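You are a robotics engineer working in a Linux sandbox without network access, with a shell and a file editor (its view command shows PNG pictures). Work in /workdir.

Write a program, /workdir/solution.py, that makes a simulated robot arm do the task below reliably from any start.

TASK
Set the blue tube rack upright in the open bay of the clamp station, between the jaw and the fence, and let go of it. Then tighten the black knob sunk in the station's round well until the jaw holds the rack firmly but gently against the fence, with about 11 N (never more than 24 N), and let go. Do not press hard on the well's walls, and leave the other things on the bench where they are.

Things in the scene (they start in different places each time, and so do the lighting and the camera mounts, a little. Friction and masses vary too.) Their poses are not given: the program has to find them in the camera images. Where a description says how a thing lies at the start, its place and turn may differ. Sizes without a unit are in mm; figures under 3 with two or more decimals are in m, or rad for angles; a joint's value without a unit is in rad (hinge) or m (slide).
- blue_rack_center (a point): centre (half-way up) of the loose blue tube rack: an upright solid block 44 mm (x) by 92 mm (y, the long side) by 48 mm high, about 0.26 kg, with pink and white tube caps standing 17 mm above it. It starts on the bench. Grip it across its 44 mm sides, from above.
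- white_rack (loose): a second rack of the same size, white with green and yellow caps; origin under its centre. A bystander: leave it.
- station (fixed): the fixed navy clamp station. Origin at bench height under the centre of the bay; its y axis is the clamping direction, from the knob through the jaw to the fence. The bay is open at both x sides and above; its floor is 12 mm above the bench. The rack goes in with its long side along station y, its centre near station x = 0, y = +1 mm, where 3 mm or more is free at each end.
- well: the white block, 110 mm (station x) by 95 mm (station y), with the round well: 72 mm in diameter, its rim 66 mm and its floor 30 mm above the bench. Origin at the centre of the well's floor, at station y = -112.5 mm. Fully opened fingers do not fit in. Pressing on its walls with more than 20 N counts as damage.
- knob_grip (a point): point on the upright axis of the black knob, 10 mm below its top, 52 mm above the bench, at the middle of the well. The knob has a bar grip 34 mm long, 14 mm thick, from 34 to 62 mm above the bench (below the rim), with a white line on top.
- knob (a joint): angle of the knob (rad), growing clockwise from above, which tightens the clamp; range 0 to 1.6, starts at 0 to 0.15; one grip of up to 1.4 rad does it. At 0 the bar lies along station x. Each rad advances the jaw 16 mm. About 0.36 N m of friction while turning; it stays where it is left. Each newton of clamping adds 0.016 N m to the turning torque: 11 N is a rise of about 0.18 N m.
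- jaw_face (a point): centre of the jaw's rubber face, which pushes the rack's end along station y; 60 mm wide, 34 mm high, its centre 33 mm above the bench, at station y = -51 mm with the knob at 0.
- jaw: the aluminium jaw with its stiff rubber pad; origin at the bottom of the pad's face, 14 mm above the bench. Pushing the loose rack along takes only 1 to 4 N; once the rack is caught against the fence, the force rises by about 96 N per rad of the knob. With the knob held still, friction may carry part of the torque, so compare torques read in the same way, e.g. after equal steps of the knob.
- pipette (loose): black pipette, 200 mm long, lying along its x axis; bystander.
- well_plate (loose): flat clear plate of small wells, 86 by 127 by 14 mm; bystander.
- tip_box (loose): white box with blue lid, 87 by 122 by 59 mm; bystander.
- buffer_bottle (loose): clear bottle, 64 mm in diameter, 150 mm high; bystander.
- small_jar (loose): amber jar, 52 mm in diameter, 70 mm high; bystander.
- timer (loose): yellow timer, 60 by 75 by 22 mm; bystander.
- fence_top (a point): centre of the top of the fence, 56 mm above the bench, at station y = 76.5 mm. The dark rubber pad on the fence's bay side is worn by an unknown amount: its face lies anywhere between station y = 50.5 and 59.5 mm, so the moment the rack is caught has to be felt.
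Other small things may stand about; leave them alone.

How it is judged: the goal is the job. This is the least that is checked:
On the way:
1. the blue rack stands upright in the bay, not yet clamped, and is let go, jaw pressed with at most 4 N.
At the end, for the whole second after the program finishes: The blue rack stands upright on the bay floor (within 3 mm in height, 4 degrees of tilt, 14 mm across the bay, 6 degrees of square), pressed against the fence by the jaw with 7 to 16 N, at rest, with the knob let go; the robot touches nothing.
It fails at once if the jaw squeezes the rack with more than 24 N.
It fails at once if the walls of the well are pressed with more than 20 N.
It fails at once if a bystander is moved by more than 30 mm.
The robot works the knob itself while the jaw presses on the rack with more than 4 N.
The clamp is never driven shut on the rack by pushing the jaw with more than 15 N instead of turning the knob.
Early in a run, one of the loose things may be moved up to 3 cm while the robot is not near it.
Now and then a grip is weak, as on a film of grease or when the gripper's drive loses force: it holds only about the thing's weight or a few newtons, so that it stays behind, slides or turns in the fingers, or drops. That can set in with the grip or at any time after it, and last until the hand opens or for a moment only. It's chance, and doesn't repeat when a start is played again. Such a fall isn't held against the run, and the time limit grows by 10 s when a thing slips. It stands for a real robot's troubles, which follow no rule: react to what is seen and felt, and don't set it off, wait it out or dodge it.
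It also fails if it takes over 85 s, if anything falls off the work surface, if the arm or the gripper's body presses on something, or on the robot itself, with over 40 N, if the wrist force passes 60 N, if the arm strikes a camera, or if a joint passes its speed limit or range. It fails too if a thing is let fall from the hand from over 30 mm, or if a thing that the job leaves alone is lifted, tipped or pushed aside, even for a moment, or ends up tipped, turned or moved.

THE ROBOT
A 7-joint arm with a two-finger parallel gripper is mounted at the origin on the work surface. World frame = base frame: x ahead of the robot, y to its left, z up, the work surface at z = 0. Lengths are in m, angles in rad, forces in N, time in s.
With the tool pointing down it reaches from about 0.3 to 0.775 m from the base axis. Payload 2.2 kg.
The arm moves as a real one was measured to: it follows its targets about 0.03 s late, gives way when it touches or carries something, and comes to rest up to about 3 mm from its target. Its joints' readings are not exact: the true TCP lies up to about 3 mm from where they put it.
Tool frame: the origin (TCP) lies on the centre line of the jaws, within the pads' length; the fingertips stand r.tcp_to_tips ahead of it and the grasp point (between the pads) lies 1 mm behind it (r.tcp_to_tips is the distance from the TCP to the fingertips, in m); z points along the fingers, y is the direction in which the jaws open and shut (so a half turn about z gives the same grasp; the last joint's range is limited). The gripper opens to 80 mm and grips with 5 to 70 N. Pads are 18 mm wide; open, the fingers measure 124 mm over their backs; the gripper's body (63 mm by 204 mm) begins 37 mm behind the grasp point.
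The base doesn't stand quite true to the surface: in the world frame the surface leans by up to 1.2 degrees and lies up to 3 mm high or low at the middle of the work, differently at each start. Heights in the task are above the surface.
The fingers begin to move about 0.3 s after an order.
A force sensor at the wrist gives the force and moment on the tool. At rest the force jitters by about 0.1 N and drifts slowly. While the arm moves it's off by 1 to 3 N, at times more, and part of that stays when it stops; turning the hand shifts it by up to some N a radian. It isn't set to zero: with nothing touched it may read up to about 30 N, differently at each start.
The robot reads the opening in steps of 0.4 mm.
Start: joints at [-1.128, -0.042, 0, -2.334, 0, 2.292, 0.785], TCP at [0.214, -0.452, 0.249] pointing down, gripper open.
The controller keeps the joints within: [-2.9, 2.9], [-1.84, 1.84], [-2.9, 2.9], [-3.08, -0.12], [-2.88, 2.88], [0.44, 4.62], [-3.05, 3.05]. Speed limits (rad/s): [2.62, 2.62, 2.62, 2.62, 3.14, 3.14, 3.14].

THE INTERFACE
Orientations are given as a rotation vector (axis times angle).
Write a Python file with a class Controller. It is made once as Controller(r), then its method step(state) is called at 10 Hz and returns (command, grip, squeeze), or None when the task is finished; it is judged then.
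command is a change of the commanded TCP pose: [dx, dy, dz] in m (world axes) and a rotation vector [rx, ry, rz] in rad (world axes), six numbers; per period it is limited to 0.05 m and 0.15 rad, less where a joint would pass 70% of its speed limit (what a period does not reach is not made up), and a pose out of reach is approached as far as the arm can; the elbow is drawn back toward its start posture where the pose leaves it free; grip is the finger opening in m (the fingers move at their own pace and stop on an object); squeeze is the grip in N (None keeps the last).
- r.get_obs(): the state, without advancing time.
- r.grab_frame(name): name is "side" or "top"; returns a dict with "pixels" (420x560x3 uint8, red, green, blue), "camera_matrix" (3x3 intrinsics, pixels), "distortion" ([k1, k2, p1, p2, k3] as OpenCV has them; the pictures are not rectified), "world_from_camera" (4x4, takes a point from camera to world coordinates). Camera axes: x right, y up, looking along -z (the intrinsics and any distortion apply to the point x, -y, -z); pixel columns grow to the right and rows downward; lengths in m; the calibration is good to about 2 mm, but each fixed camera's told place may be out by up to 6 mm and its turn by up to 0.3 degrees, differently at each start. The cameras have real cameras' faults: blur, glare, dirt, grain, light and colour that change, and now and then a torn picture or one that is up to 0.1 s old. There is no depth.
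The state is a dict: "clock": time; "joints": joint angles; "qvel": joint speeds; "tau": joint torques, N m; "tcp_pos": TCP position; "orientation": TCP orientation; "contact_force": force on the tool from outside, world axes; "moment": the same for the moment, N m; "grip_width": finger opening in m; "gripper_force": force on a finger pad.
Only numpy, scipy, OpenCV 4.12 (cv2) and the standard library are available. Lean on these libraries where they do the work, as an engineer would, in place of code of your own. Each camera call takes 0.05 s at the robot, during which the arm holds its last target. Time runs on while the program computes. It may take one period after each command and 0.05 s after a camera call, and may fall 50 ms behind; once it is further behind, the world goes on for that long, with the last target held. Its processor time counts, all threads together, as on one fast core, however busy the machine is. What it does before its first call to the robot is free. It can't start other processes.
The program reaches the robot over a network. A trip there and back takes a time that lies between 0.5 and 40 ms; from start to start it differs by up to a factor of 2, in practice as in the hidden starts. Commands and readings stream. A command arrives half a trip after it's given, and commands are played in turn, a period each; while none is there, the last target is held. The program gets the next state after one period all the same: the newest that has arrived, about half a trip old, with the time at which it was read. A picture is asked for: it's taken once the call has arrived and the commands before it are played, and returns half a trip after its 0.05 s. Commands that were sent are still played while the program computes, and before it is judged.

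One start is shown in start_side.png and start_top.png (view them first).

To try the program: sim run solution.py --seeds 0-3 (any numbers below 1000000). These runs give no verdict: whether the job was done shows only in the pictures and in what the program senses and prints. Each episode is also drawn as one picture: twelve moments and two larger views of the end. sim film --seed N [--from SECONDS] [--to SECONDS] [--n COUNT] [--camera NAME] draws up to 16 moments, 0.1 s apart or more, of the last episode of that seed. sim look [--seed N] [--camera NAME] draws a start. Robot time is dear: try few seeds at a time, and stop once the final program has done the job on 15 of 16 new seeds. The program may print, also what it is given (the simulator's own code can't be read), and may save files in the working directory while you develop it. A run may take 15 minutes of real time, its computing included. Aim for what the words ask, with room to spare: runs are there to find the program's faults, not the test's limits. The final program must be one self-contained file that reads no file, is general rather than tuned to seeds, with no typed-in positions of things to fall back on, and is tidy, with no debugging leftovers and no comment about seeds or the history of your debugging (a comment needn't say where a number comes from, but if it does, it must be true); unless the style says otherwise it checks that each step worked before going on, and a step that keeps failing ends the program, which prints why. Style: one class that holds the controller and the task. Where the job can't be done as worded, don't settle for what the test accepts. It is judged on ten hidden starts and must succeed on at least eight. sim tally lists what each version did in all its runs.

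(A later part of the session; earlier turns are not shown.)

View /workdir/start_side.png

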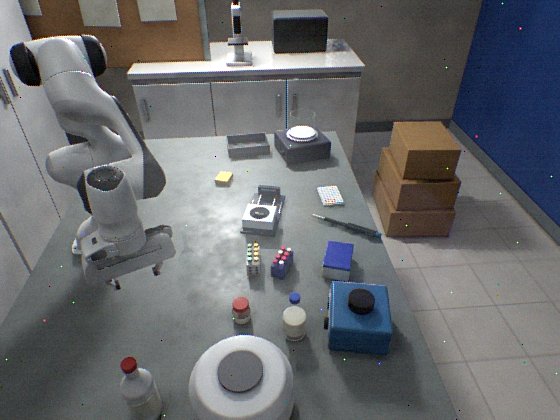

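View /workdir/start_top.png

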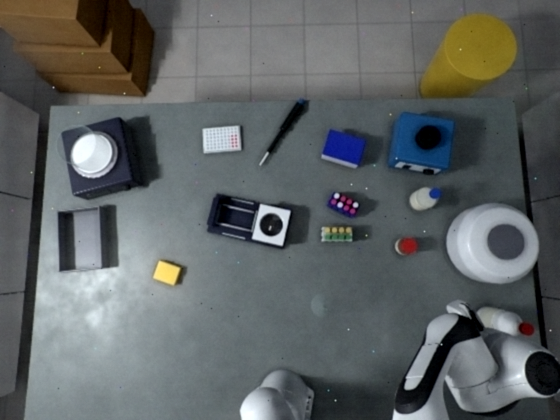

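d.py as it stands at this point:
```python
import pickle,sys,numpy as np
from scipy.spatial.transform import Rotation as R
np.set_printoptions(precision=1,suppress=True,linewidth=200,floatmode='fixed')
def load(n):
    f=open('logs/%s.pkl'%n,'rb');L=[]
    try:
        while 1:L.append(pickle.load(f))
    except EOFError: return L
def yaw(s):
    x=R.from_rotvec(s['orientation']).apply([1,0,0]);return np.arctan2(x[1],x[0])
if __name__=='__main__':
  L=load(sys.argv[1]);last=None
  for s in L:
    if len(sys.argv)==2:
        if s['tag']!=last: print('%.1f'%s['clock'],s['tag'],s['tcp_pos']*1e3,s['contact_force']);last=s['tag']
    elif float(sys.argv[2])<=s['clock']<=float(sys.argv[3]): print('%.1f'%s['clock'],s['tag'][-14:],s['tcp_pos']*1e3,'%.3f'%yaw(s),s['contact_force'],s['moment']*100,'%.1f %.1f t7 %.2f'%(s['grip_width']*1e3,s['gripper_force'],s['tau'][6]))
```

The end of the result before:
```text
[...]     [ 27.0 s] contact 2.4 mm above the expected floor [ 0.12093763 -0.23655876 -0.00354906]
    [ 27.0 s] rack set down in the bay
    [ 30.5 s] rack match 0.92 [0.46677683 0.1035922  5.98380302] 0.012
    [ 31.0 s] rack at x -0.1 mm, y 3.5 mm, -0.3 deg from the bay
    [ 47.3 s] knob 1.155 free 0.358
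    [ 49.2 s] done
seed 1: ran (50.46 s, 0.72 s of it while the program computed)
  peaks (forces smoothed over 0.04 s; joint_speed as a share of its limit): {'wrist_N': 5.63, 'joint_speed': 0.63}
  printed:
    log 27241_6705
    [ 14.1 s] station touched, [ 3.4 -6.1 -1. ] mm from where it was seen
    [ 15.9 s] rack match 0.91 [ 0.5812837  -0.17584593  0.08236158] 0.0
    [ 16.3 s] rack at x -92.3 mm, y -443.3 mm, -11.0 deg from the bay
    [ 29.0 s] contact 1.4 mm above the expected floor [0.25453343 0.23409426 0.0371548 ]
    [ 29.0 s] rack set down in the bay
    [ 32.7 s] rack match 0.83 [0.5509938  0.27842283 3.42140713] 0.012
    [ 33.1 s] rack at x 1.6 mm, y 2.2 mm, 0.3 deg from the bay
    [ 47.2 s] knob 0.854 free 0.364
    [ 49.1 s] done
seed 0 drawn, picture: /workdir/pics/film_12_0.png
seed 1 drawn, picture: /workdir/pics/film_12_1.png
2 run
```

```bash
cd /workdir; python3 d.py 27241_6705; python3 d.py 27241_6705 35.5 49;  python3 d.py 27241_6706 44.5 48.5
```

View /workdir/pics/film_12_1.png

```text
0.0 sight_station/wait [ 213.9 -451.1  248.5] [ 0.7 -4.4 -2.0]
0.7 touch_station/move/nudge [ 213.9 -451.1  248.5] [ 0.6 -4.3 -1.9]
4.2 touch_station/feel/nudge [610.4 208.6  88.5] [ 1.2 -2.0 -2.0]
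5.5 touch_station/feel/unload/nudge [609.7 208.3  73.0] [ 0.0 -2.5  3.0]
5.6 touch_station/feel/unload/wait [609.8 208.3  73.1] [-0.8 -1.5  1.7]
5.8 touch_station/move/nudge [610.0 207.8  73.1] [ 0.7 -1.4 -0.6]
7.9 touch_station/feel/nudge [588.8 245.7  65.5] [ 1.3 -1.9 -1.8]
9.6 touch_station/feel/unload/nudge [595.4 227.2  64.6] [ 0.5  2.4 -2.0]
9.7 touch_station/feel/unload/wait [595.3 227.2  64.6] [ 0.5  0.9 -1.8]
9.9 touch_station/move/nudge [595.3 227.3  64.6] [ 1.0 -0.3 -1.8]
12.1 touch_station/feel/nudge [649.1 208.2  65.5] [ 1.2 -1.9 -2.1]
13.2 touch_station/feel/unload/nudge [638.1 205.1  64.7] [ 5.0 -1.1 -2.6]
13.3 touch_station/feel/unload/wait [638.2 205.0  64.7] [ 3.5 -0.1 -2.5]
13.5 touch_station/move/nudge [638.2 205.0  64.8] [ 2.8 -0.3 -3.0]
14.1 load_rack/sight_rack/move/nudge [644.1 205.5  89.0] [ 1.1 -1.7 -1.5]
15.9 load_rack/sight_rack/wait [463.4 123.0 210.4] [ 1.3 -2.0 -2.0]
16.3 load_rack/pick/move/nudge [463.3 123.0 210.4] [ 1.3 -1.9 -1.9]
18.4 load_rack/pick/move/trim [ 584.9 -182.8   93.6] [ 0.4 -4.5 -1.8]
18.7 load_rack/pick/move/trim/wait [ 585.2 -182.8   94.2] [ 0.3 -5.2 -1.6]
18.9 load_rack/pick/move/nudge [ 585.6 -181.2   94.3] [ 0.3 -4.5 -1.8]
20.5 load_rack/pick/grip/wait_for_fingers/wait [ 584.2 -181.6   35.9] [ 0.3 -4.6 -1.9]
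21.3 load_rack/place/move/nudge [ 584.5 -181.6   35.7] [-0.6 -4.3  0.1]
24.8 load_rack/place/move/trim [553.4 268.5 125.0] [-0.4 -1.0 -4.9]
25.1 load_rack/place/move/trim/wait [553.2 271.0 127.3] [-0.6 -1.3 -4.8]
25.3 load_rack/place/lower_into_bay/move/nudge [553.9 269.3 127.3] [-0.8 -1.6 -4.7]
26.3 load_rack/place/lower_into_bay/feel/nudge [553.3 270.3 105.3] [-1.0 -1.0 -4.6]
28.7 load_rack/place/lower_into_bay/feel/unload/nudge [552.7 269.8  48.4] [-3.6 -2.0  2.8]
28.8 load_rack/place/lower_into_bay/feel/unload/wait [553.2 270.3  48.8] [-1.0 -1.5 -3.1]
29.0 load_rack/place/release/wait_for_fingers/wait [553.1 270.9  49.1] [-1.2 -0.8 -4.6]
29.8 load_rack/sight_rack/move/nudge [553.6 270.9  50.8] [-1.1 -1.2 -1.9]
32.2 load_rack/sight_rack/move/trim [475.2 -69.5 212.4] [ 1.0 -1.4 -1.9]
32.5 load_rack/sight_rack/move/trim/wait [473.8 -72.9 211.2] [ 1.6 -1.8 -1.8]
32.7 load_rack/sight_rack/wait [473.6 -72.6 210.8] [ 1.3 -1.9 -1.8]
33.1 tighten/move/nudge [473.6 -72.8 210.8] [ 1.4 -2.2 -1.8]
36.9 tighten/move/trim [583.2 158.4  50.8] [ 1.3 -2.0 -1.8]
37.2 tighten/move/trim/wait [584.1 159.7  50.2] [ 1.0 -2.0 -1.6]
37.4 tighten/wait [584.5 160.1  49.9] [ 1.1 -2.1 -1.7]
37.9 tighten/grip/wait_for_fingers/wait [584.5 160.1  49.9] [ 1.4 -2.1 -1.8]
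38.5 tighten/nudge [584.5 160.0  49.9] [ 1.2 -2.2 -1.8]
46.4 tighten/wait [584.5 159.5  49.8] [ 0.4 -4.5 -1.8]
47.2 tighten/release/wait_for_fingers/wait [584.5 159.5  49.8] [ 0.2 -5.0  0.3]
47.8 tighten/move/nudge [584.6 160.3  49.9] [ 1.3 -3.4 -1.5]
49.1  [585.5 160.6 129.2] [ 1.4 -3.9 -1.7]
35.5 ten/move/nudge [583.0 158.5  78.6] 0.199 [ 1.7 -2.5 -1.6] [ 1.3  7.4 -5.0] 22.9 0.0 t7 0.10
35.6 ten/move/nudge [582.8 158.4  75.4] 0.199 [ 1.7 -2.5 -2.0] [ 1.9  7.9 -4.6] 22.9 0.0 t7 0.09
35.7 ten/move/nudge [582.8 158.4  72.6] 0.199 [ 1.4 -2.2 -1.8] [ 1.3  5.8 -3.6] 22.9 0.0 t7 0.10
35.8 ten/move/nudge [582.9 158.4  70.1] 0.199 [ 1.2 -1.7 -1.8] [ 0.5  5.3 -1.2] 22.9 0.0 t7 0.10
35.9 ten/move/nudge [582.9 158.4  67.4] 0.199 [ 1.4 -2.1 -1.4] [ 1.7  6.1 -4.9] 22.9 0.0 t7 0.09
36.0 ten/move/nudge [582.8 158.3  64.5] 0.199 [ 1.1 -2.1 -1.9] [ 1.2  7.0 -3.2] 22.9 0.0 t7 0.09
36.1 ten/move/nudge [582.9 158.3  61.8] 0.199 [ 1.3 -2.0 -1.6] [ 2.1  6.7 -4.5] 22.9 0.0 t7 0.09
36.2 ten/move/nudge [582.9 158.3  59.1] 0.199 [ 1.4 -2.2 -1.7] [ 2.5  6.3 -2.6] 22.9 0.0 t7 0.10
36.3 ten/move/nudge [582.9 158.3  56.3] 0.199 [ 1.3 -2.4 -1.9] [ 0.9  7.5 -3.7] 22.9 0.0 t7 0.09
36.4 ten/move/nudge [582.9 158.3  53.7] 0.199 [ 1.4 -2.5 -2.0] [ 1.0  7.5 -3.2] 22.9 0.0 t7 0.07
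36.5 ten/move/nudge [583.0 158.3  51.8] 0.199 [ 1.2 -1.9 -1.9] [ 2.1  7.5 -4.1] 22.9 0.0 t7 0.08
36.6 ten/move/nudge [583.0 158.3  50.9] 0.199 [ 1.0 -2.0 -1.8] [-0.7  7.5 -3.6] 22.9 0.0 t7 0.07
36.7 ten/move/nudge [583.1 158.3  50.7] 0.199 [ 1.3 -2.2 -1.8] [ 0.9  7.0 -1.3] 22.9 0.0 t7 0.07
36.8 ten/move/nudge [583.1 158.4  50.8] 0.199 [ 1.2 -2.3 -1.7] [ 0.8  6.2 -3.3] 22.9 0.0 t7 0.06
36.9 hten/move/trim [583.2 158.4  50.8] 0.199 [ 1.3 -2.0 -1.8] [ 1.3  5.4 -4.5] 22.9 0.0 t7 0.04
37.0 hten/move/trim [583.2 158.5  50.8] 0.199 [ 1.4 -2.4 -1.7] [ 1.4  6.9 -3.7] 22.9 0.0 t7 0.02
37.1 hten/move/trim [583.6 159.0  50.6] 0.199 [ 1.3 -2.1 -1.8] [ 1.6  7.5 -3.5] 22.9 0.0 t7 0.03
37.2 move/trim/wait [584.1 159.7  50.2] 0.199 [ 1.0 -2.0 -1.6] [ 2.0  7.1 -4.5] 22.9 0.0 t7 0.03
37.3 move/trim/wait [584.5 160.1  49.9] 0.199 [ 1.4 -1.9 -1.9] [ 0.8  6.0 -3.5] 22.9 0.0 t7 0.01
37.4 tighten/wait [584.5 160.1  49.9] 0.199 [ 1.1 -2.1 -1.7] [ 1.0  8.1 -3.4] 22.9 0.0 t7 -0.00
37.5 tighten/wait [584.5 160.0  49.9] 0.199 [ 1.4 -2.2 -1.8] [ 0.6  6.6 -4.2] 22.9 0.0 t7 0.00
37.6 tighten/wait [584.5 160.0  49.9] 0.199 [ 1.4 -2.2 -1.8] [ 2.0  5.5 -3.7] 22.9 0.0 t7 -0.02
37.7 tighten/wait [584.5 160.0  49.9] 0.199 [ 1.3 -2.0 -1.6] [ 0.4  6.3 -3.4] 22.9 0.0 t7 -0.02
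37.8 tighten/wait [584.5 160.1  49.9] 0.198 [ 1.3 -2.3 -1.6] [ 0.4  7.1 -1.9] 22.9 0.0 t7 -0.04
37.9 r_fingers/wait [584.5 160.1  49.9] 0.198 [ 1.4 -2.1 -1.8] [ 1.0  7.8 -3.0] 22.9 0.0 t7 -0.05
38.0 r_fingers/wait [584.5 160.1  49.9] 0.198 [ 1.4 -2.5 -1.8] [ 0.3  8.2 -2.9] 22.9 0.0 t7 -0.05
38.1 r_fingers/wait [584.5 160.1  49.9] 0.198 [ 1.5 -2.1 -2.1] [ 0.6  6.5 -2.8] 22.9 0.0 t7 -0.05
38.2 r_fingers/wait [584.5 160.1  49.9] 0.198 [ 1.6 -2.1 -2.0] [ 0.3  6.1 -3.4] 22.9 0.0 t7 -0.06
38.3 r_fingers/wait [584.5 160.1  49.9] 0.198 [ 1.2 -2.0 -1.7] [ 1.4  6.8 -2.9] 19.0 0.0 t7 -0.08
38.4 r_fingers/wait [584.5 160.1  49.9] 0.197 [ 1.2 -2.4 -1.7] [ -1.2   9.3 -17.2] 13.8 63.9 t7 -0.19
38.5 tighten/nudge [584.5 160.0  49.9] 0.196 [ 1.2 -2.2 -1.8] [  2.7  11.5 -14.3] 13.8 63.9 t7 -0.20
38.6 tighten/nudge [584.5 160.0  49.9] 0.194 [ 1.1 -1.8 -1.8] [ 7.6 14.2 -4.1] 13.8 63.8 t7 0.12
38.7 tighten/nudge [584.5 160.0  49.9] 0.187 [ 1.2 -2.2 -1.4] [ 2.2 17.0 28.6] 13.8 63.7 t7 0.45
38.8 tighten/nudge [584.5 160.0  49.8] 0.178 [ 1.1 -2.3 -1.3] [ 2.1 17.1 32.9] 13.8 63.7 t7 0.49
38.9 tighten/nudge [584.5 160.0  49.8] 0.168 [ 0.9 -2.1 -1.2] [ 1.6 17.8 32.5] 13.8 63.7 t7 0.49
39.0 tighten/nudge [584.5 160.0  49.8] 0.158 [ 0.7 -2.0 -1.5] [ 0.9 18.8 33.6] 13.8 63.7 t7 0.49
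39.1 tighten/nudge [584.5 160.0  49.8] 0.148 [ 0.7 -2.4 -1.7] [-0.2 18.4 33.9] 13.8 63.7 t7 0.48
39.2 tighten/nudge [584.5 160.0  49.9] 0.138 [ 0.8 -2.2 -1.8] [-0.5 18.0 33.4] 13.8 63.7 t7 0.49
39.3 tighten/nudge [584.5 160.0  49.9] 0.128 [ 0.8 -2.0 -1.8] [ 0.3 17.7 32.9] 13.8 63.7 t7 0.49
39.4 tighten/nudge [584.5 160.0  49.9] 0.118 [ 1.1 -2.3 -1.7] [-2.2 19.0 31.1] 13.8 63.7 t7 0.49
39.5 tighten/nudge [584.6 160.0  49.8] 0.108 [ 0.8 -2.6 -1.7] [-4.1 20.9 33.4] 13.8 63.7 t7 0.48
39.6 tighten/nudge [584.6 159.9  49.8] 0.098 [ 1.2 -2.6 -1.8] [-2.8 20.1 32.4] 13.8 63.7 t7 0.49
39.7 tighten/nudge [584.6 159.9  49.8] 0.088 [ 0.7 -2.2 -1.9] [-2.7 21.6 33.6] 13.8 63.7 t7 0.48
39.8 tighten/nudge [584.6 159.9  49.8] 0.078 [ 0.5 -2.4 -1.9] [-4.7 22.5 32.9] 13.8 63.7 t7 0.49
39.9 tighten/nudge [584.6 159.9  49.8] 0.068 [ 0.6 -2.9 -1.8] [-4.0 23.4 34.2] 13.8 63.7 t7 0.47
40.0 tighten/nudge [584.6 159.9  49.8] 0.058 [ 1.0 -2.9 -1.7] [-5.8 25.3 33.5] 13.8 63.7 t7 0.49
40.1 tighten/nudge [584.6 159.9  49.8] 0.048 [ 0.5 -2.6 -1.6] [-6.8 25.8 32.6] 13.8 63.7 t7 0.48
40.2 tighten/nudge [584.6 159.9  49.8] 0.038 [ 0.5 -2.4 -1.5] [-8.1 28.2 33.0] 13.8 63.7 t7 0.49
40.3 tighten/nudge [584.6 159.9  49.8] 0.028 [ 0.3 -2.9 -1.7] [-11.1  29.7  33.0] 13.8 63.7 t7 0.49
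40.4 tighten/nudge [584.6 159.9  49.8] 0.018 [ 0.6 -2.9 -1.6] [-9.2 27.8 34.0] 13.8 63.7 t7 0.49
40.5 tighten/nudge [584.6 159.9  49.8] 0.008 [ 0.3 -2.8 -1.6] [-9.0 28.0 33.0] 13.8 63.7 t7 0.48
40.6 tighten/nudge [584.6 159.9  49.8] -0.002 [ 0.5 -3.0 -1.7] [-10.6  26.9  34.0] 13.8 63.7 t7 0.48
40.7 tighten/nudge [584.6 159.9  49.8] -0.012 [ 0.6 -3.3 -1.7] [-8.2 27.5 33.2] 13.8 63.7 t7 0.48
40.8 tighten/nudge [584.6 159.9  49.8] -0.022 [ 0.6 -2.7 -1.7] [-9.7 27.5 33.2] 13.8 63.7 t7 0.50
40.9 tighten/nudge [584.6 159.8  49.8] -0.032 [ 0.4 -3.2 -1.6] [-10.5  27.5  33.9] 13.8 63.7 t7 0.48
41.0 tighten/nudge [584.6 159.8  49.8] -0.042 [ 0.9 -3.2 -1.5] [-11.4  27.7  32.8] 13.8 63.7 t7 0.48
41.1 tighten/nudge [584.6 159.8  49.8] -0.052 [ 0.7 -3.0 -1.5] [-11.9  26.6  33.2] 13.8 63.7 t7 0.48
41.2 tighten/nudge [584.6 159.8  49.8] -0.062 [ 0.7 -3.2 -1.6] [-11.1  26.6  33.4] 13.8 63.7 t7 0.49
41.3 tighten/nudge [584.6 159.8  49.8] -0.072 [ 0.5 -3.0 -1.4] [-12.9  27.8  33.2] 13.8 63.7 t7 0.49
41.4 tighten/nudge [584.6 159.8  49.8] -0.082 [ 0.2 -3.0 -1.5] [-13.9  28.3  33.4] 13.8 63.7 t7 0.49
41.5 tighten/nudge [584.6 159.8  49.8] -0.092 [ 0.3 -3.1 -1.4] [-15.1  26.4  33.9] 13.8 63.7 t7 0.49
41.6 tighten/nudge [584.6 159.8  49.8] -0.102 [ 0.8 -3.4 -1.8] [-14.3  27.0  32.8] 13.8 63.7 t7 0.49
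41.7 tighten/nudge [584.6 159.8  49.8] -0.112 [ 0.3 -3.2 -1.5] [-13.5  26.9  34.5] 13.8 63.7 t7 0.48
41.8 tighten/nudge [584.6 159.8  49.8] -0.122 [ 0.5 -3.2 -1.4] [-14.1  27.4  34.5] 13.8 63.7 t7 0.48
41.9 tighten/nudge [584.6 159.8  49.8] -0.132 [ 0.5 -3.1 -1.3] [-15.9  25.5  33.0] 13.8 63.7 t7 0.49
42.0 tighten/nudge [584.6 159.8  49.8] -0.142 [ 0.8 -3.1 -1.5] [-16.6  28.4  33.3] 13.8 63.7 t7 0.49
42.1 tighten/nudge [584.6 159.8  49.8] -0.152 [ 0.4 -3.3 -1.3] [-17.1  27.2  33.6] 13.8 63.7 t7 0.48
42.2 tighten/nudge [584.5 159.8  49.8] -0.162 [ 0.6 -3.5 -1.4] [-16.6  26.2  34.4] 13.8 63.7 t7 0.49
42.3 tighten/nudge [584.5 159.7  49.8] -0.171 [ 0.9 -3.2 -1.4] [-18.6  25.6  34.1] 13.8 63.7 t7 0.50
42.4 tighten/nudge [584.5 159.7  49.8] -0.182 [ 0.6 -3.5 -1.6] [-16.7  27.0  33.5] 13.8 63.7 t7 0.48
42.5 tighten/nudge [584.5 159.7  49.8] -0.191 [ 0.7 -3.3 -1.7] [-19.3  25.7  34.0] 13.8 63.7 t7 0.49
42.6 tighten/nudge [584.5 159.7  49.8] -0.201 [ 0.5 -3.7 -1.6] [-17.3  25.8  34.4] 13.8 63.7 t7 0.48
42.7 tighten/nudge [584.5 159.7  49.8] -0.211 [ 0.4 -3.2 -1.5] [-20.0  27.2  33.3] 13.8 63.7 t7 0.49
42.8 tighten/nudge [584.5 159.7  49.8] -0.221 [ 0.4 -3.5 -1.7] [-20.4  27.7  34.0] 13.8 63.7 t7 0.48
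42.9 tighten/nudge [584.5 159.7  49.8] -0.232 [ 0.4 -3.7 -2.0] [-20.1  26.1  32.2] 13.8 63.7 t7 0.49
43.0 tighten/nudge [584.5 159.7  49.8] -0.241 [ 0.6 -3.7 -1.6] [-21.4  25.7  32.1] 13.8 63.7 t7 0.48
43.1 tighten/nudge [584.5 159.7  49.8] -0.251 [ 0.4 -3.7 -1.7] [-21.9  26.1  34.5] 13.8 63.7 t7 0.48
43.2 tighten/nudge [584.5 159.7  49.8] -0.261 [ 0.4 -3.5 -1.6] [-22.0  26.3  33.5] 13.8 63.7 t7 0.49
43.3 tighten/nudge [584.5 159.7  49.8] -0.271 [ 0.4 -3.5 -1.7] [-21.4  27.5  35.0] 13.8 63.7 t7 0.47
43.4 tighten/nudge [584.5 159.7  49.8] -0.281 [ 0.4 -3.7 -1.5] [-22.7  26.4  34.1] 13.8 63.7 t7 0.49
43.5 tighten/nudge [584.5 159.7  49.8] -0.291 [ 0.1 -3.5 -1.7] [-22.7  27.0  33.7] 13.8 63.7 t7 0.50
43.6 tighten/nudge [584.5 159.7  49.8] -0.301 [ 0.7 -3.9 -1.4] [-23.7  25.5  34.4] 13.8 63.7 t7 0.50
43.7 tighten/nudge [584.5 159.7  49.8] -0.311 [ 0.7 -3.7 -1.6] [-22.9  25.8  34.6] 13.8 63.7 t7 0.49
43.8 tighten/nudge [584.5 159.7  49.8] -0.321 [ 0.8 -3.6 -1.8] [-23.9  25.7  35.5] 13.8 63.7 t7 0.49
43.9 tighten/nudge [584.5 159.6  49.8] -0.331 [ 0.5 -4.0 -1.6] [-25.6  26.9  35.7] 13.8 63.7 t7 0.51
44.0 tighten/nudge [584.5 159.6  49.8] -0.341 [ 0.4 -3.9 -1.5] [-25.8  26.6  35.5] 13.8 63.7 t7 0.50
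44.1 tighten/nudge [584.5 159.6  49.8] -0.351 [ 0.4 -3.9 -1.8] [-25.8  26.2  34.6] 13.8 63.7 t7 0.51
44.2 tighten/nudge [584.5 159.6  49.8] -0.361 [ 0.4 -4.0 -1.6] [-25.1  28.1  34.5] 13.8 63.7 t7 0.50
44.3 tighten/nudge [584.5 159.6  49.8] -0.371 [ 0.7 -3.7 -1.8] [-27.3  27.6  34.7] 13.8 63.7 t7 0.50
44.4 tighten/nudge [584.5 159.6  49.8] -0.381 [ 0.5 -3.8 -1.6] [-27.0  26.5  35.2] 13.8 63.7 t7 0.49
44.5 tighten/nudge [584.5 159.6  49.8] -0.391 [ 0.9 -3.7 -1.6] [-26.7  28.4  34.8] 13.8 63.7 t7 0.50
44.6 tighten/nudge [584.5 159.6  49.8] -0.401 [ 0.7 -4.0 -1.8] [-29.0  27.5  36.1] 13.8 63.7 t7 0.49
44.7 tighten/nudge [584.5 159.6  49.8] -0.411 [ 0.8 -4.0 -1.7] [-27.8  26.9  34.4] 13.8 63.7 t7 0.51
44.8 tighten/nudge [584.5 159.6  49.8] -0.421 [ 0.5 -4.0 -1.8] [-27.8  26.0  36.7] 13.8 63.7 t7 0.50
44.9 tighten/nudge [584.5 159.6  49.8] -0.431 [ 0.8 -4.2 -1.7] [-29.5  28.2  34.4] 13.8 63.7 t7 0.49
45.0 tighten/nudge [584.5 159.6  49.8] -0.441 [ 0.6 -4.2 -1.8] [-29.5  26.7  34.8] 13.8 63.7 t7 0.51
45.1 tighten/nudge [584.5 159.6  49.8] -0.451 [ 0.6 -4.0 -1.5] [-29.9  28.1  34.6] 13.8 63.7 t7 0.49
45.2 tighten/nudge [584.5 159.6  49.8] -0.461 [ 0.3 -4.1 -1.5] [-30.7  28.5  34.6] 13.8 63.7 t7 0.50
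45.3 tighten/nudge [584.5 159.6  49.8] -0.471 [ 0.1 -4.1 -1.6] [-31.9  28.4  35.5] 13.8 63.7 t7 0.49
45.4 tighten/nudge [584.5 159.6  49.8] -0.481 [ 0.3 -4.4 -1.4] [-30.0  29.3  35.8] 13.8 63.7 t7 0.50
45.5 tighten/nudge [584.5 159.5  49.8] -0.492 [ 1.1 -3.4 -1.9] [-5.3 21.9 32.7] 13.8 64.0 t7 0.39
45.6 tighten/nudge [584.5 159.5  49.8] -0.501 [ 1.1 -4.2 -2.0] [-31.3  19.0  37.1] 13.8 64.0 t7 0.53
45.7 tighten/nudge [584.5 159.5  49.8] -0.511 [ 0.8 -4.7 -1.9] [-31.0  23.6  39.6] 13.8 64.1 t7 0.53
45.8 tighten/nudge [584.5 159.5  49.8] -0.521 [ 0.7 -4.3 -1.6] [-31.7  28.7  41.4] 13.8 64.1 t7 0.54
45.9 tighten/nudge [584.5 159.5  49.8] -0.531 [ 0.5 -4.2 -1.4] [-33.7  30.5  41.5] 13.8 64.1 t7 0.55
46.0 tighten/nudge [584.5 159.5  49.8] -0.540 [ 0.6 -4.2 -1.3] [-34.2  30.4  43.6] 13.8 64.1 t7 0.58
46.1 tighten/nudge [584.5 159.5  49.8] -0.550 [ 0.3 -4.1 -1.4] [-33.7  30.2  42.9] 13.8 64.1 t7 0.60
46.2 tighten/nudge [584.5 159.5  49.8] -0.560 [ 0.9 -4.7 -1.4] [-50.1  18.3  44.6] 13.8 64.1 t7 0.61
46.3 tighten/nudge [584.5 159.5  49.8] -0.570 [ 1.0 -4.2 -1.4] [-30.5  23.0  47.4] 13.8 64.3 t7 0.63
46.4 tighten/wait [584.5 159.5  49.8] -0.580 [ 0.4 -4.5 -1.8] [-33.8  25.8  49.8] 13.8 64.3 t7 0.63
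46.5 tighten/wait [584.5 159.5  49.8] -0.585 [ 0.5 -4.4 -1.4] [-38.1  28.6  50.2] 13.8 64.3 t7 0.61
46.6 tighten/wait [584.5 159.5  49.8] -0.585 [ 0.4 -4.5 -1.5] [-36.5  28.6  50.3] 13.8 64.3 t7 0.64
46.7 tighten/wait [584.5 159.5  49.8] -0.585 [ 0.5 -4.9 -1.5] [-38.4  28.7  48.7] 13.8 64.3 t7 0.65
46.8 tighten/wait [584.5 159.5  49.8] -0.585 [ 0.6 -4.8 -1.4] [-39.5  28.8  49.7] 13.8 64.3 t7 0.64
46.9 tighten/wait [584.5 159.5  49.8] -0.585 [ 0.6 -4.7 -1.1] [-38.1  27.7  50.8] 13.8 64.3 t7 0.65
47.0 tighten/wait [584.5 159.5  49.8] -0.585 [ 0.7 -4.6 -1.3] [-40.0  26.8  48.8] 13.8 64.3 t7 0.65
47.1 tighten/wait [584.5 159.5  49.8] -0.585 [ 0.2 -4.8 -0.5] [-39.8  31.6  49.2] 13.8 64.3 t7 0.66
47.2 r_fingers/wait [584.5 159.5  49.8] -0.585 [ 0.2 -5.0  0.3] [-41.1  41.2  48.3] 13.8 64.3 t7 0.67
47.3 r_fingers/wait [584.5 159.5  49.8] -0.585 [-0.3 -5.0  1.0] [-45.0  49.4  49.0] 13.8 64.3 t7 0.65
47.4 r_fingers/wait [584.5 159.5  49.8] -0.585 [-0.4 -5.0  1.0] [-43.6  50.7  47.5] 13.8 64.3 t7 0.65
47.5 r_fingers/wait [584.5 159.5  49.8] -0.585 [-0.6 -4.9  1.3] [-45.2  54.6  49.6] 13.8 64.3 t7 0.66
47.6 r_fingers/wait [584.5 160.1  49.8] -0.592 [ 1.1 -3.8 -1.7] [ 2.5  3.5 -4.0] 17.8 0.0 t7 0.01
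47.7 r_fingers/wait [584.5 160.5  49.9] -0.592 [ 1.3 -3.5 -1.7] [ 2.3  2.3 -1.8] 22.5 0.0 t7 0.11
47.8 ten/move/nudge [584.6 160.3  49.9] -0.591 [ 1.3 -3.4 -1.5] [ 0.7  3.6 -0.8] 22.9 0.0 t7 0.14
47.9 ten/move/nudge [584.8 160.2  50.1] -0.591 [ 1.4 -3.9 -2.1] [ 2.4  4.1 -1.8] 22.9 0.0 t7 0.14
48.0 ten/move/nudge [585.8 160.5  52.6] -0.591 [ 1.3 -3.9 -2.2] [ 3.2  1.7 -1.6] 22.9 0.0 t7 0.13
48.1 ten/move/nudge [586.6 160.9  60.0] -0.591 [ 1.6 -4.0 -2.7] [ 3.6  1.3 -1.8] 22.9 0.0 t7 0.15
48.2 ten/move/nudge [586.9 160.9  71.2] -0.591 [ 1.8 -3.4 -2.0] [ 4.2  0.6 -3.0] 22.9 0.0 t7 0.13
48.3 ten/move/nudge [586.7 160.9  83.6] -0.591 [ 1.2 -4.0 -1.7] [ 4.7  2.1 -2.2] 22.9 0.0 t7 0.13
48.4 ten/move/nudge [586.5 160.9  95.3] -0.591 [ 0.8 -3.7 -2.0] [ 2.9  3.1 -1.5] 22.9 0.0 t7 0.14
48.5 ten/move/nudge [586.5 160.9 106.2] -0.591 [ 1.7 -3.8 -1.7] [ 3.2  2.2 -2.9] 22.9 0.0 t7 0.14
48.6 ten/move/nudge [586.5 160.9 117.0] -0.591 [ 0.6 -3.8 -1.5] [ 4.3  2.9 -2.8] 22.9 0.0 t7 0.13
48.7 ten/move/nudge [586.2 160.8 125.0] -0.591 [ 1.3 -4.0 -1.2] [ 2.7  3.9 -1.2] 22.9 0.0 t7 0.14
48.8 ten/move/nudge [586.0 160.8 128.8] -0.591 [ 1.3 -3.6 -1.4] [ 1.4  2.3 -1.9] 22.9 0.0 t7 0.14
48.9 ten/move/nudge [586.0 160.8 129.6] -0.591 [ 1.6 -3.5 -1.8] [ 2.1  0.2 -2.4] 22.9 0.0 t7 0.14
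44.6 tighten/nudge [427.5  -8.5  54.2] -1.262 [ 4.5  5.9 -8.3] [ 61.4 -10.2  40.3] 14.2 63.0 t7 0.50
44.7 tighten/nudge [427.5  -8.5  54.2] -1.272 [ 4.1  6.0 -8.8] [ 62.3 -10.3  41.5] 14.2 63.0 t7 0.49
44.8 tighten/nudge [427.5  -8.5  54.2] -1.282 [ 4.1  5.9 -8.9] [ 62.9 -10.6  42.7] 14.2 63.0 t7 0.50
44.9 tighten/nudge [427.5  -8.5  54.2] -1.292 [ 4.1  5.9 -8.5] [ 63.2 -10.1  41.5] 14.2 63.0 t7 0.50
45.0 tighten/nudge [427.5  -8.5  54.2] -1.302 [ 4.3  5.9 -8.9] [ 63.3 -11.3  42.4] 14.2 63.0 t7 0.49
45.1 tighten/nudge [427.5  -8.5  54.2] -1.312 [ 4.2  5.7 -8.8] [ 63.7 -11.1  43.7] 14.2 63.0 t7 0.50
45.2 tighten/nudge [427.5  -8.5  54.2] -1.322 [ 4.3  5.4 -8.8] [ 65.9 -10.2  43.2] 14.2 63.0 t7 0.49
45.3 tighten/nudge [427.5  -8.5  54.2] -1.332 [ 4.0  6.2 -8.8] [ 65.2 -11.4  40.3] 14.2 63.0 t7 0.49
45.4 tighten/nudge [427.5  -8.5  54.2] -1.342 [ 4.2  5.9 -8.9] [ 65.0 -11.1  41.8] 14.2 63.0 t7 0.50
45.5 tighten/nudge [427.5  -8.4  54.2] -1.352 [ 4.5  5.5 -8.7] [ 63.6 -10.7  41.7] 14.2 63.0 t7 0.49
45.6 tighten/nudge [427.5  -8.4  54.2] -1.362 [ 4.5  5.9 -8.8] [ 63.4 -11.1  42.4] 14.2 63.0 t7 0.48
45.7 tighten/nudge [427.5  -8.4  54.2] -1.372 [ 4.0  5.6 -8.7] [ 66.0 -11.2  42.7] 14.2 63.0 t7 0.51
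45.8 tighten/nudge [427.5  -8.4  54.2] -1.381 [ 4.3  5.9 -8.6] [ 65.4 -12.3  44.4] 14.2 63.0 t7 0.52
45.9 tighten/nudge [427.5  -8.4  54.2] -1.391 [ 4.4  5.7 -8.9] [ 65.5 -11.3  47.0] 14.2 63.1 t7 0.53
46.0 tighten/nudge [427.5  -8.4  54.2] -1.401 [ 4.4  5.9 -8.8] [ 67.8 -13.4  47.9] 14.2 63.1 t7 0.54
46.1 tighten/nudge [427.5  -8.4  54.2] -1.411 [ 4.5  5.6 -8.7] [ 67.5 -13.5  48.2] 14.2 63.2 t7 0.57
46.2 tighten/nudge [427.5  -8.4  54.2] -1.421 [ 4.5  5.6 -8.8] [ 67.8 -10.6  51.2] 14.2 63.2 t7 0.56
46.3 tighten/nudge [427.6  -8.4  54.2] -1.431 [ 4.7  5.7 -9.1] [ 68.3 -11.5  51.1] 14.2 63.2 t7 0.59
46.4 tighten/nudge [427.6  -8.4  54.2] -1.441 [ 4.4  5.9 -8.8] [ 69.1 -11.9  53.0] 14.2 63.3 t7 0.60
46.5 tighten/wait [427.6  -8.4  54.2] -1.450 [ 4.7  6.1 -9.2] [ 69.5 -13.3  54.2] 14.2 63.3 t7 0.62
46.6 tighten/wait [427.6  -8.4  54.2] -1.454 [ 4.5  5.7 -8.9] [ 64.0 -11.5  55.7] 14.2 63.3 t7 0.60
46.7 tighten/wait [427.6  -8.4  54.2] -1.454 [ 4.7  5.6 -8.7] [ 65.1 -12.5  54.4] 14.2 63.3 t7 0.62
46.8 tighten/wait [427.6  -8.4  54.2] -1.454 [ 4.7  5.9 -8.7] [ 64.4 -12.2  54.4] 14.2 63.3 t7 0.63
46.9 tighten/wait [427.6  -8.4  54.2] -1.455 [ 4.5  5.4 -8.7] [ 66.5 -11.2  55.2] 14.2 63.3 t7 0.64
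47.0 tighten/wait [427.6  -8.4  54.2] -1.455 [ 4.5  5.5 -9.0] [ 63.1 -11.7  55.7] 14.2 63.3 t7 0.64
47.1 tighten/wait [427.6  -8.4  54.2] -1.455 [ 4.5  5.6 -8.5] [ 61.2 -10.1  55.4] 14.2 63.3 t7 0.66
47.2 tighten/wait [427.6  -8.4  54.2] -1.455 [ 4.4  5.6 -8.2] [63.4 -5.7 53.9] 14.2 63.3 t7 0.64
47.3 r_fingers/wait [427.6  -8.4  54.2] -1.455 [ 4.1  5.3 -7.5] [64.4  1.4 54.6] 14.2 63.3 t7 0.65
47.4 r_fingers/wait [427.6  -8.4  54.2] -1.455 [ 3.7  5.3 -6.8] [64.9  5.9 54.9] 14.2 63.3 t7 0.65
47.5 r_fingers/wait [427.6  -8.4  54.2] -1.455 [ 3.8  5.4 -6.8] [65.6  9.4 56.3] 14.2 63.3 t7 0.65
47.6 r_fingers/wait [427.6  -8.4  54.2] -1.455 [ 3.4  5.4 -6.0] [65.5 14.1 54.6] 14.2 63.3 t7 0.65
47.7 r_fingers/wait [427.8  -9.0  54.3] -1.462 [ 3.4  4.4 -7.5] [15.2 -4.1  3.4] 19.0 0.0 t7 0.03
47.8 r_fingers/wait [427.8  -9.7  54.3] -1.462 [ 3.2  4.3 -7.7] [14.5 -5.3  4.7] 22.5 0.0 t7 0.11
47.9 ten/move/nudge [427.8  -9.4  54.3] -1.461 [ 3.7  4.5 -7.7] [16.6 -5.5  4.5] 22.9 0.0 t7 0.13
48.0 ten/move/nudge [427.9  -9.2  54.4] -1.461 [ 3.4  4.6 -8.0] [16.7 -3.0  5.5] 22.9 0.0 t7 0.15
48.1 ten/move/nudge [429.0  -9.4  57.3] -1.461 [ 3.6  4.4 -9.0] [14.9 -6.4  5.1] 22.9 0.0 t7 0.14
48.2 ten/move/nudge [429.5  -9.3  64.9] -1.461 [ 3.8  4.2 -8.8] [13.8 -4.7  3.4] 22.9 0.0 t7 0.13
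48.3 ten/move/nudge [429.6  -8.9  76.0] -1.461 [ 3.6  4.2 -8.2] [16.9 -5.1  6.1] 22.9 0.0 t7 0.14
48.4 ten/move/nudge [429.5  -8.6  88.4] -1.461 [ 3.6  4.9 -7.7] [15.3 -5.5  5.7] 22.9 0.0 t7 0.13
48.5 ten/move/nudge [429.4  -8.6 100.0] -1.461 [ 3.1  4.8 -7.4] [14.8 -3.4  4.5] 22.9 0.0 t7 0.13
```

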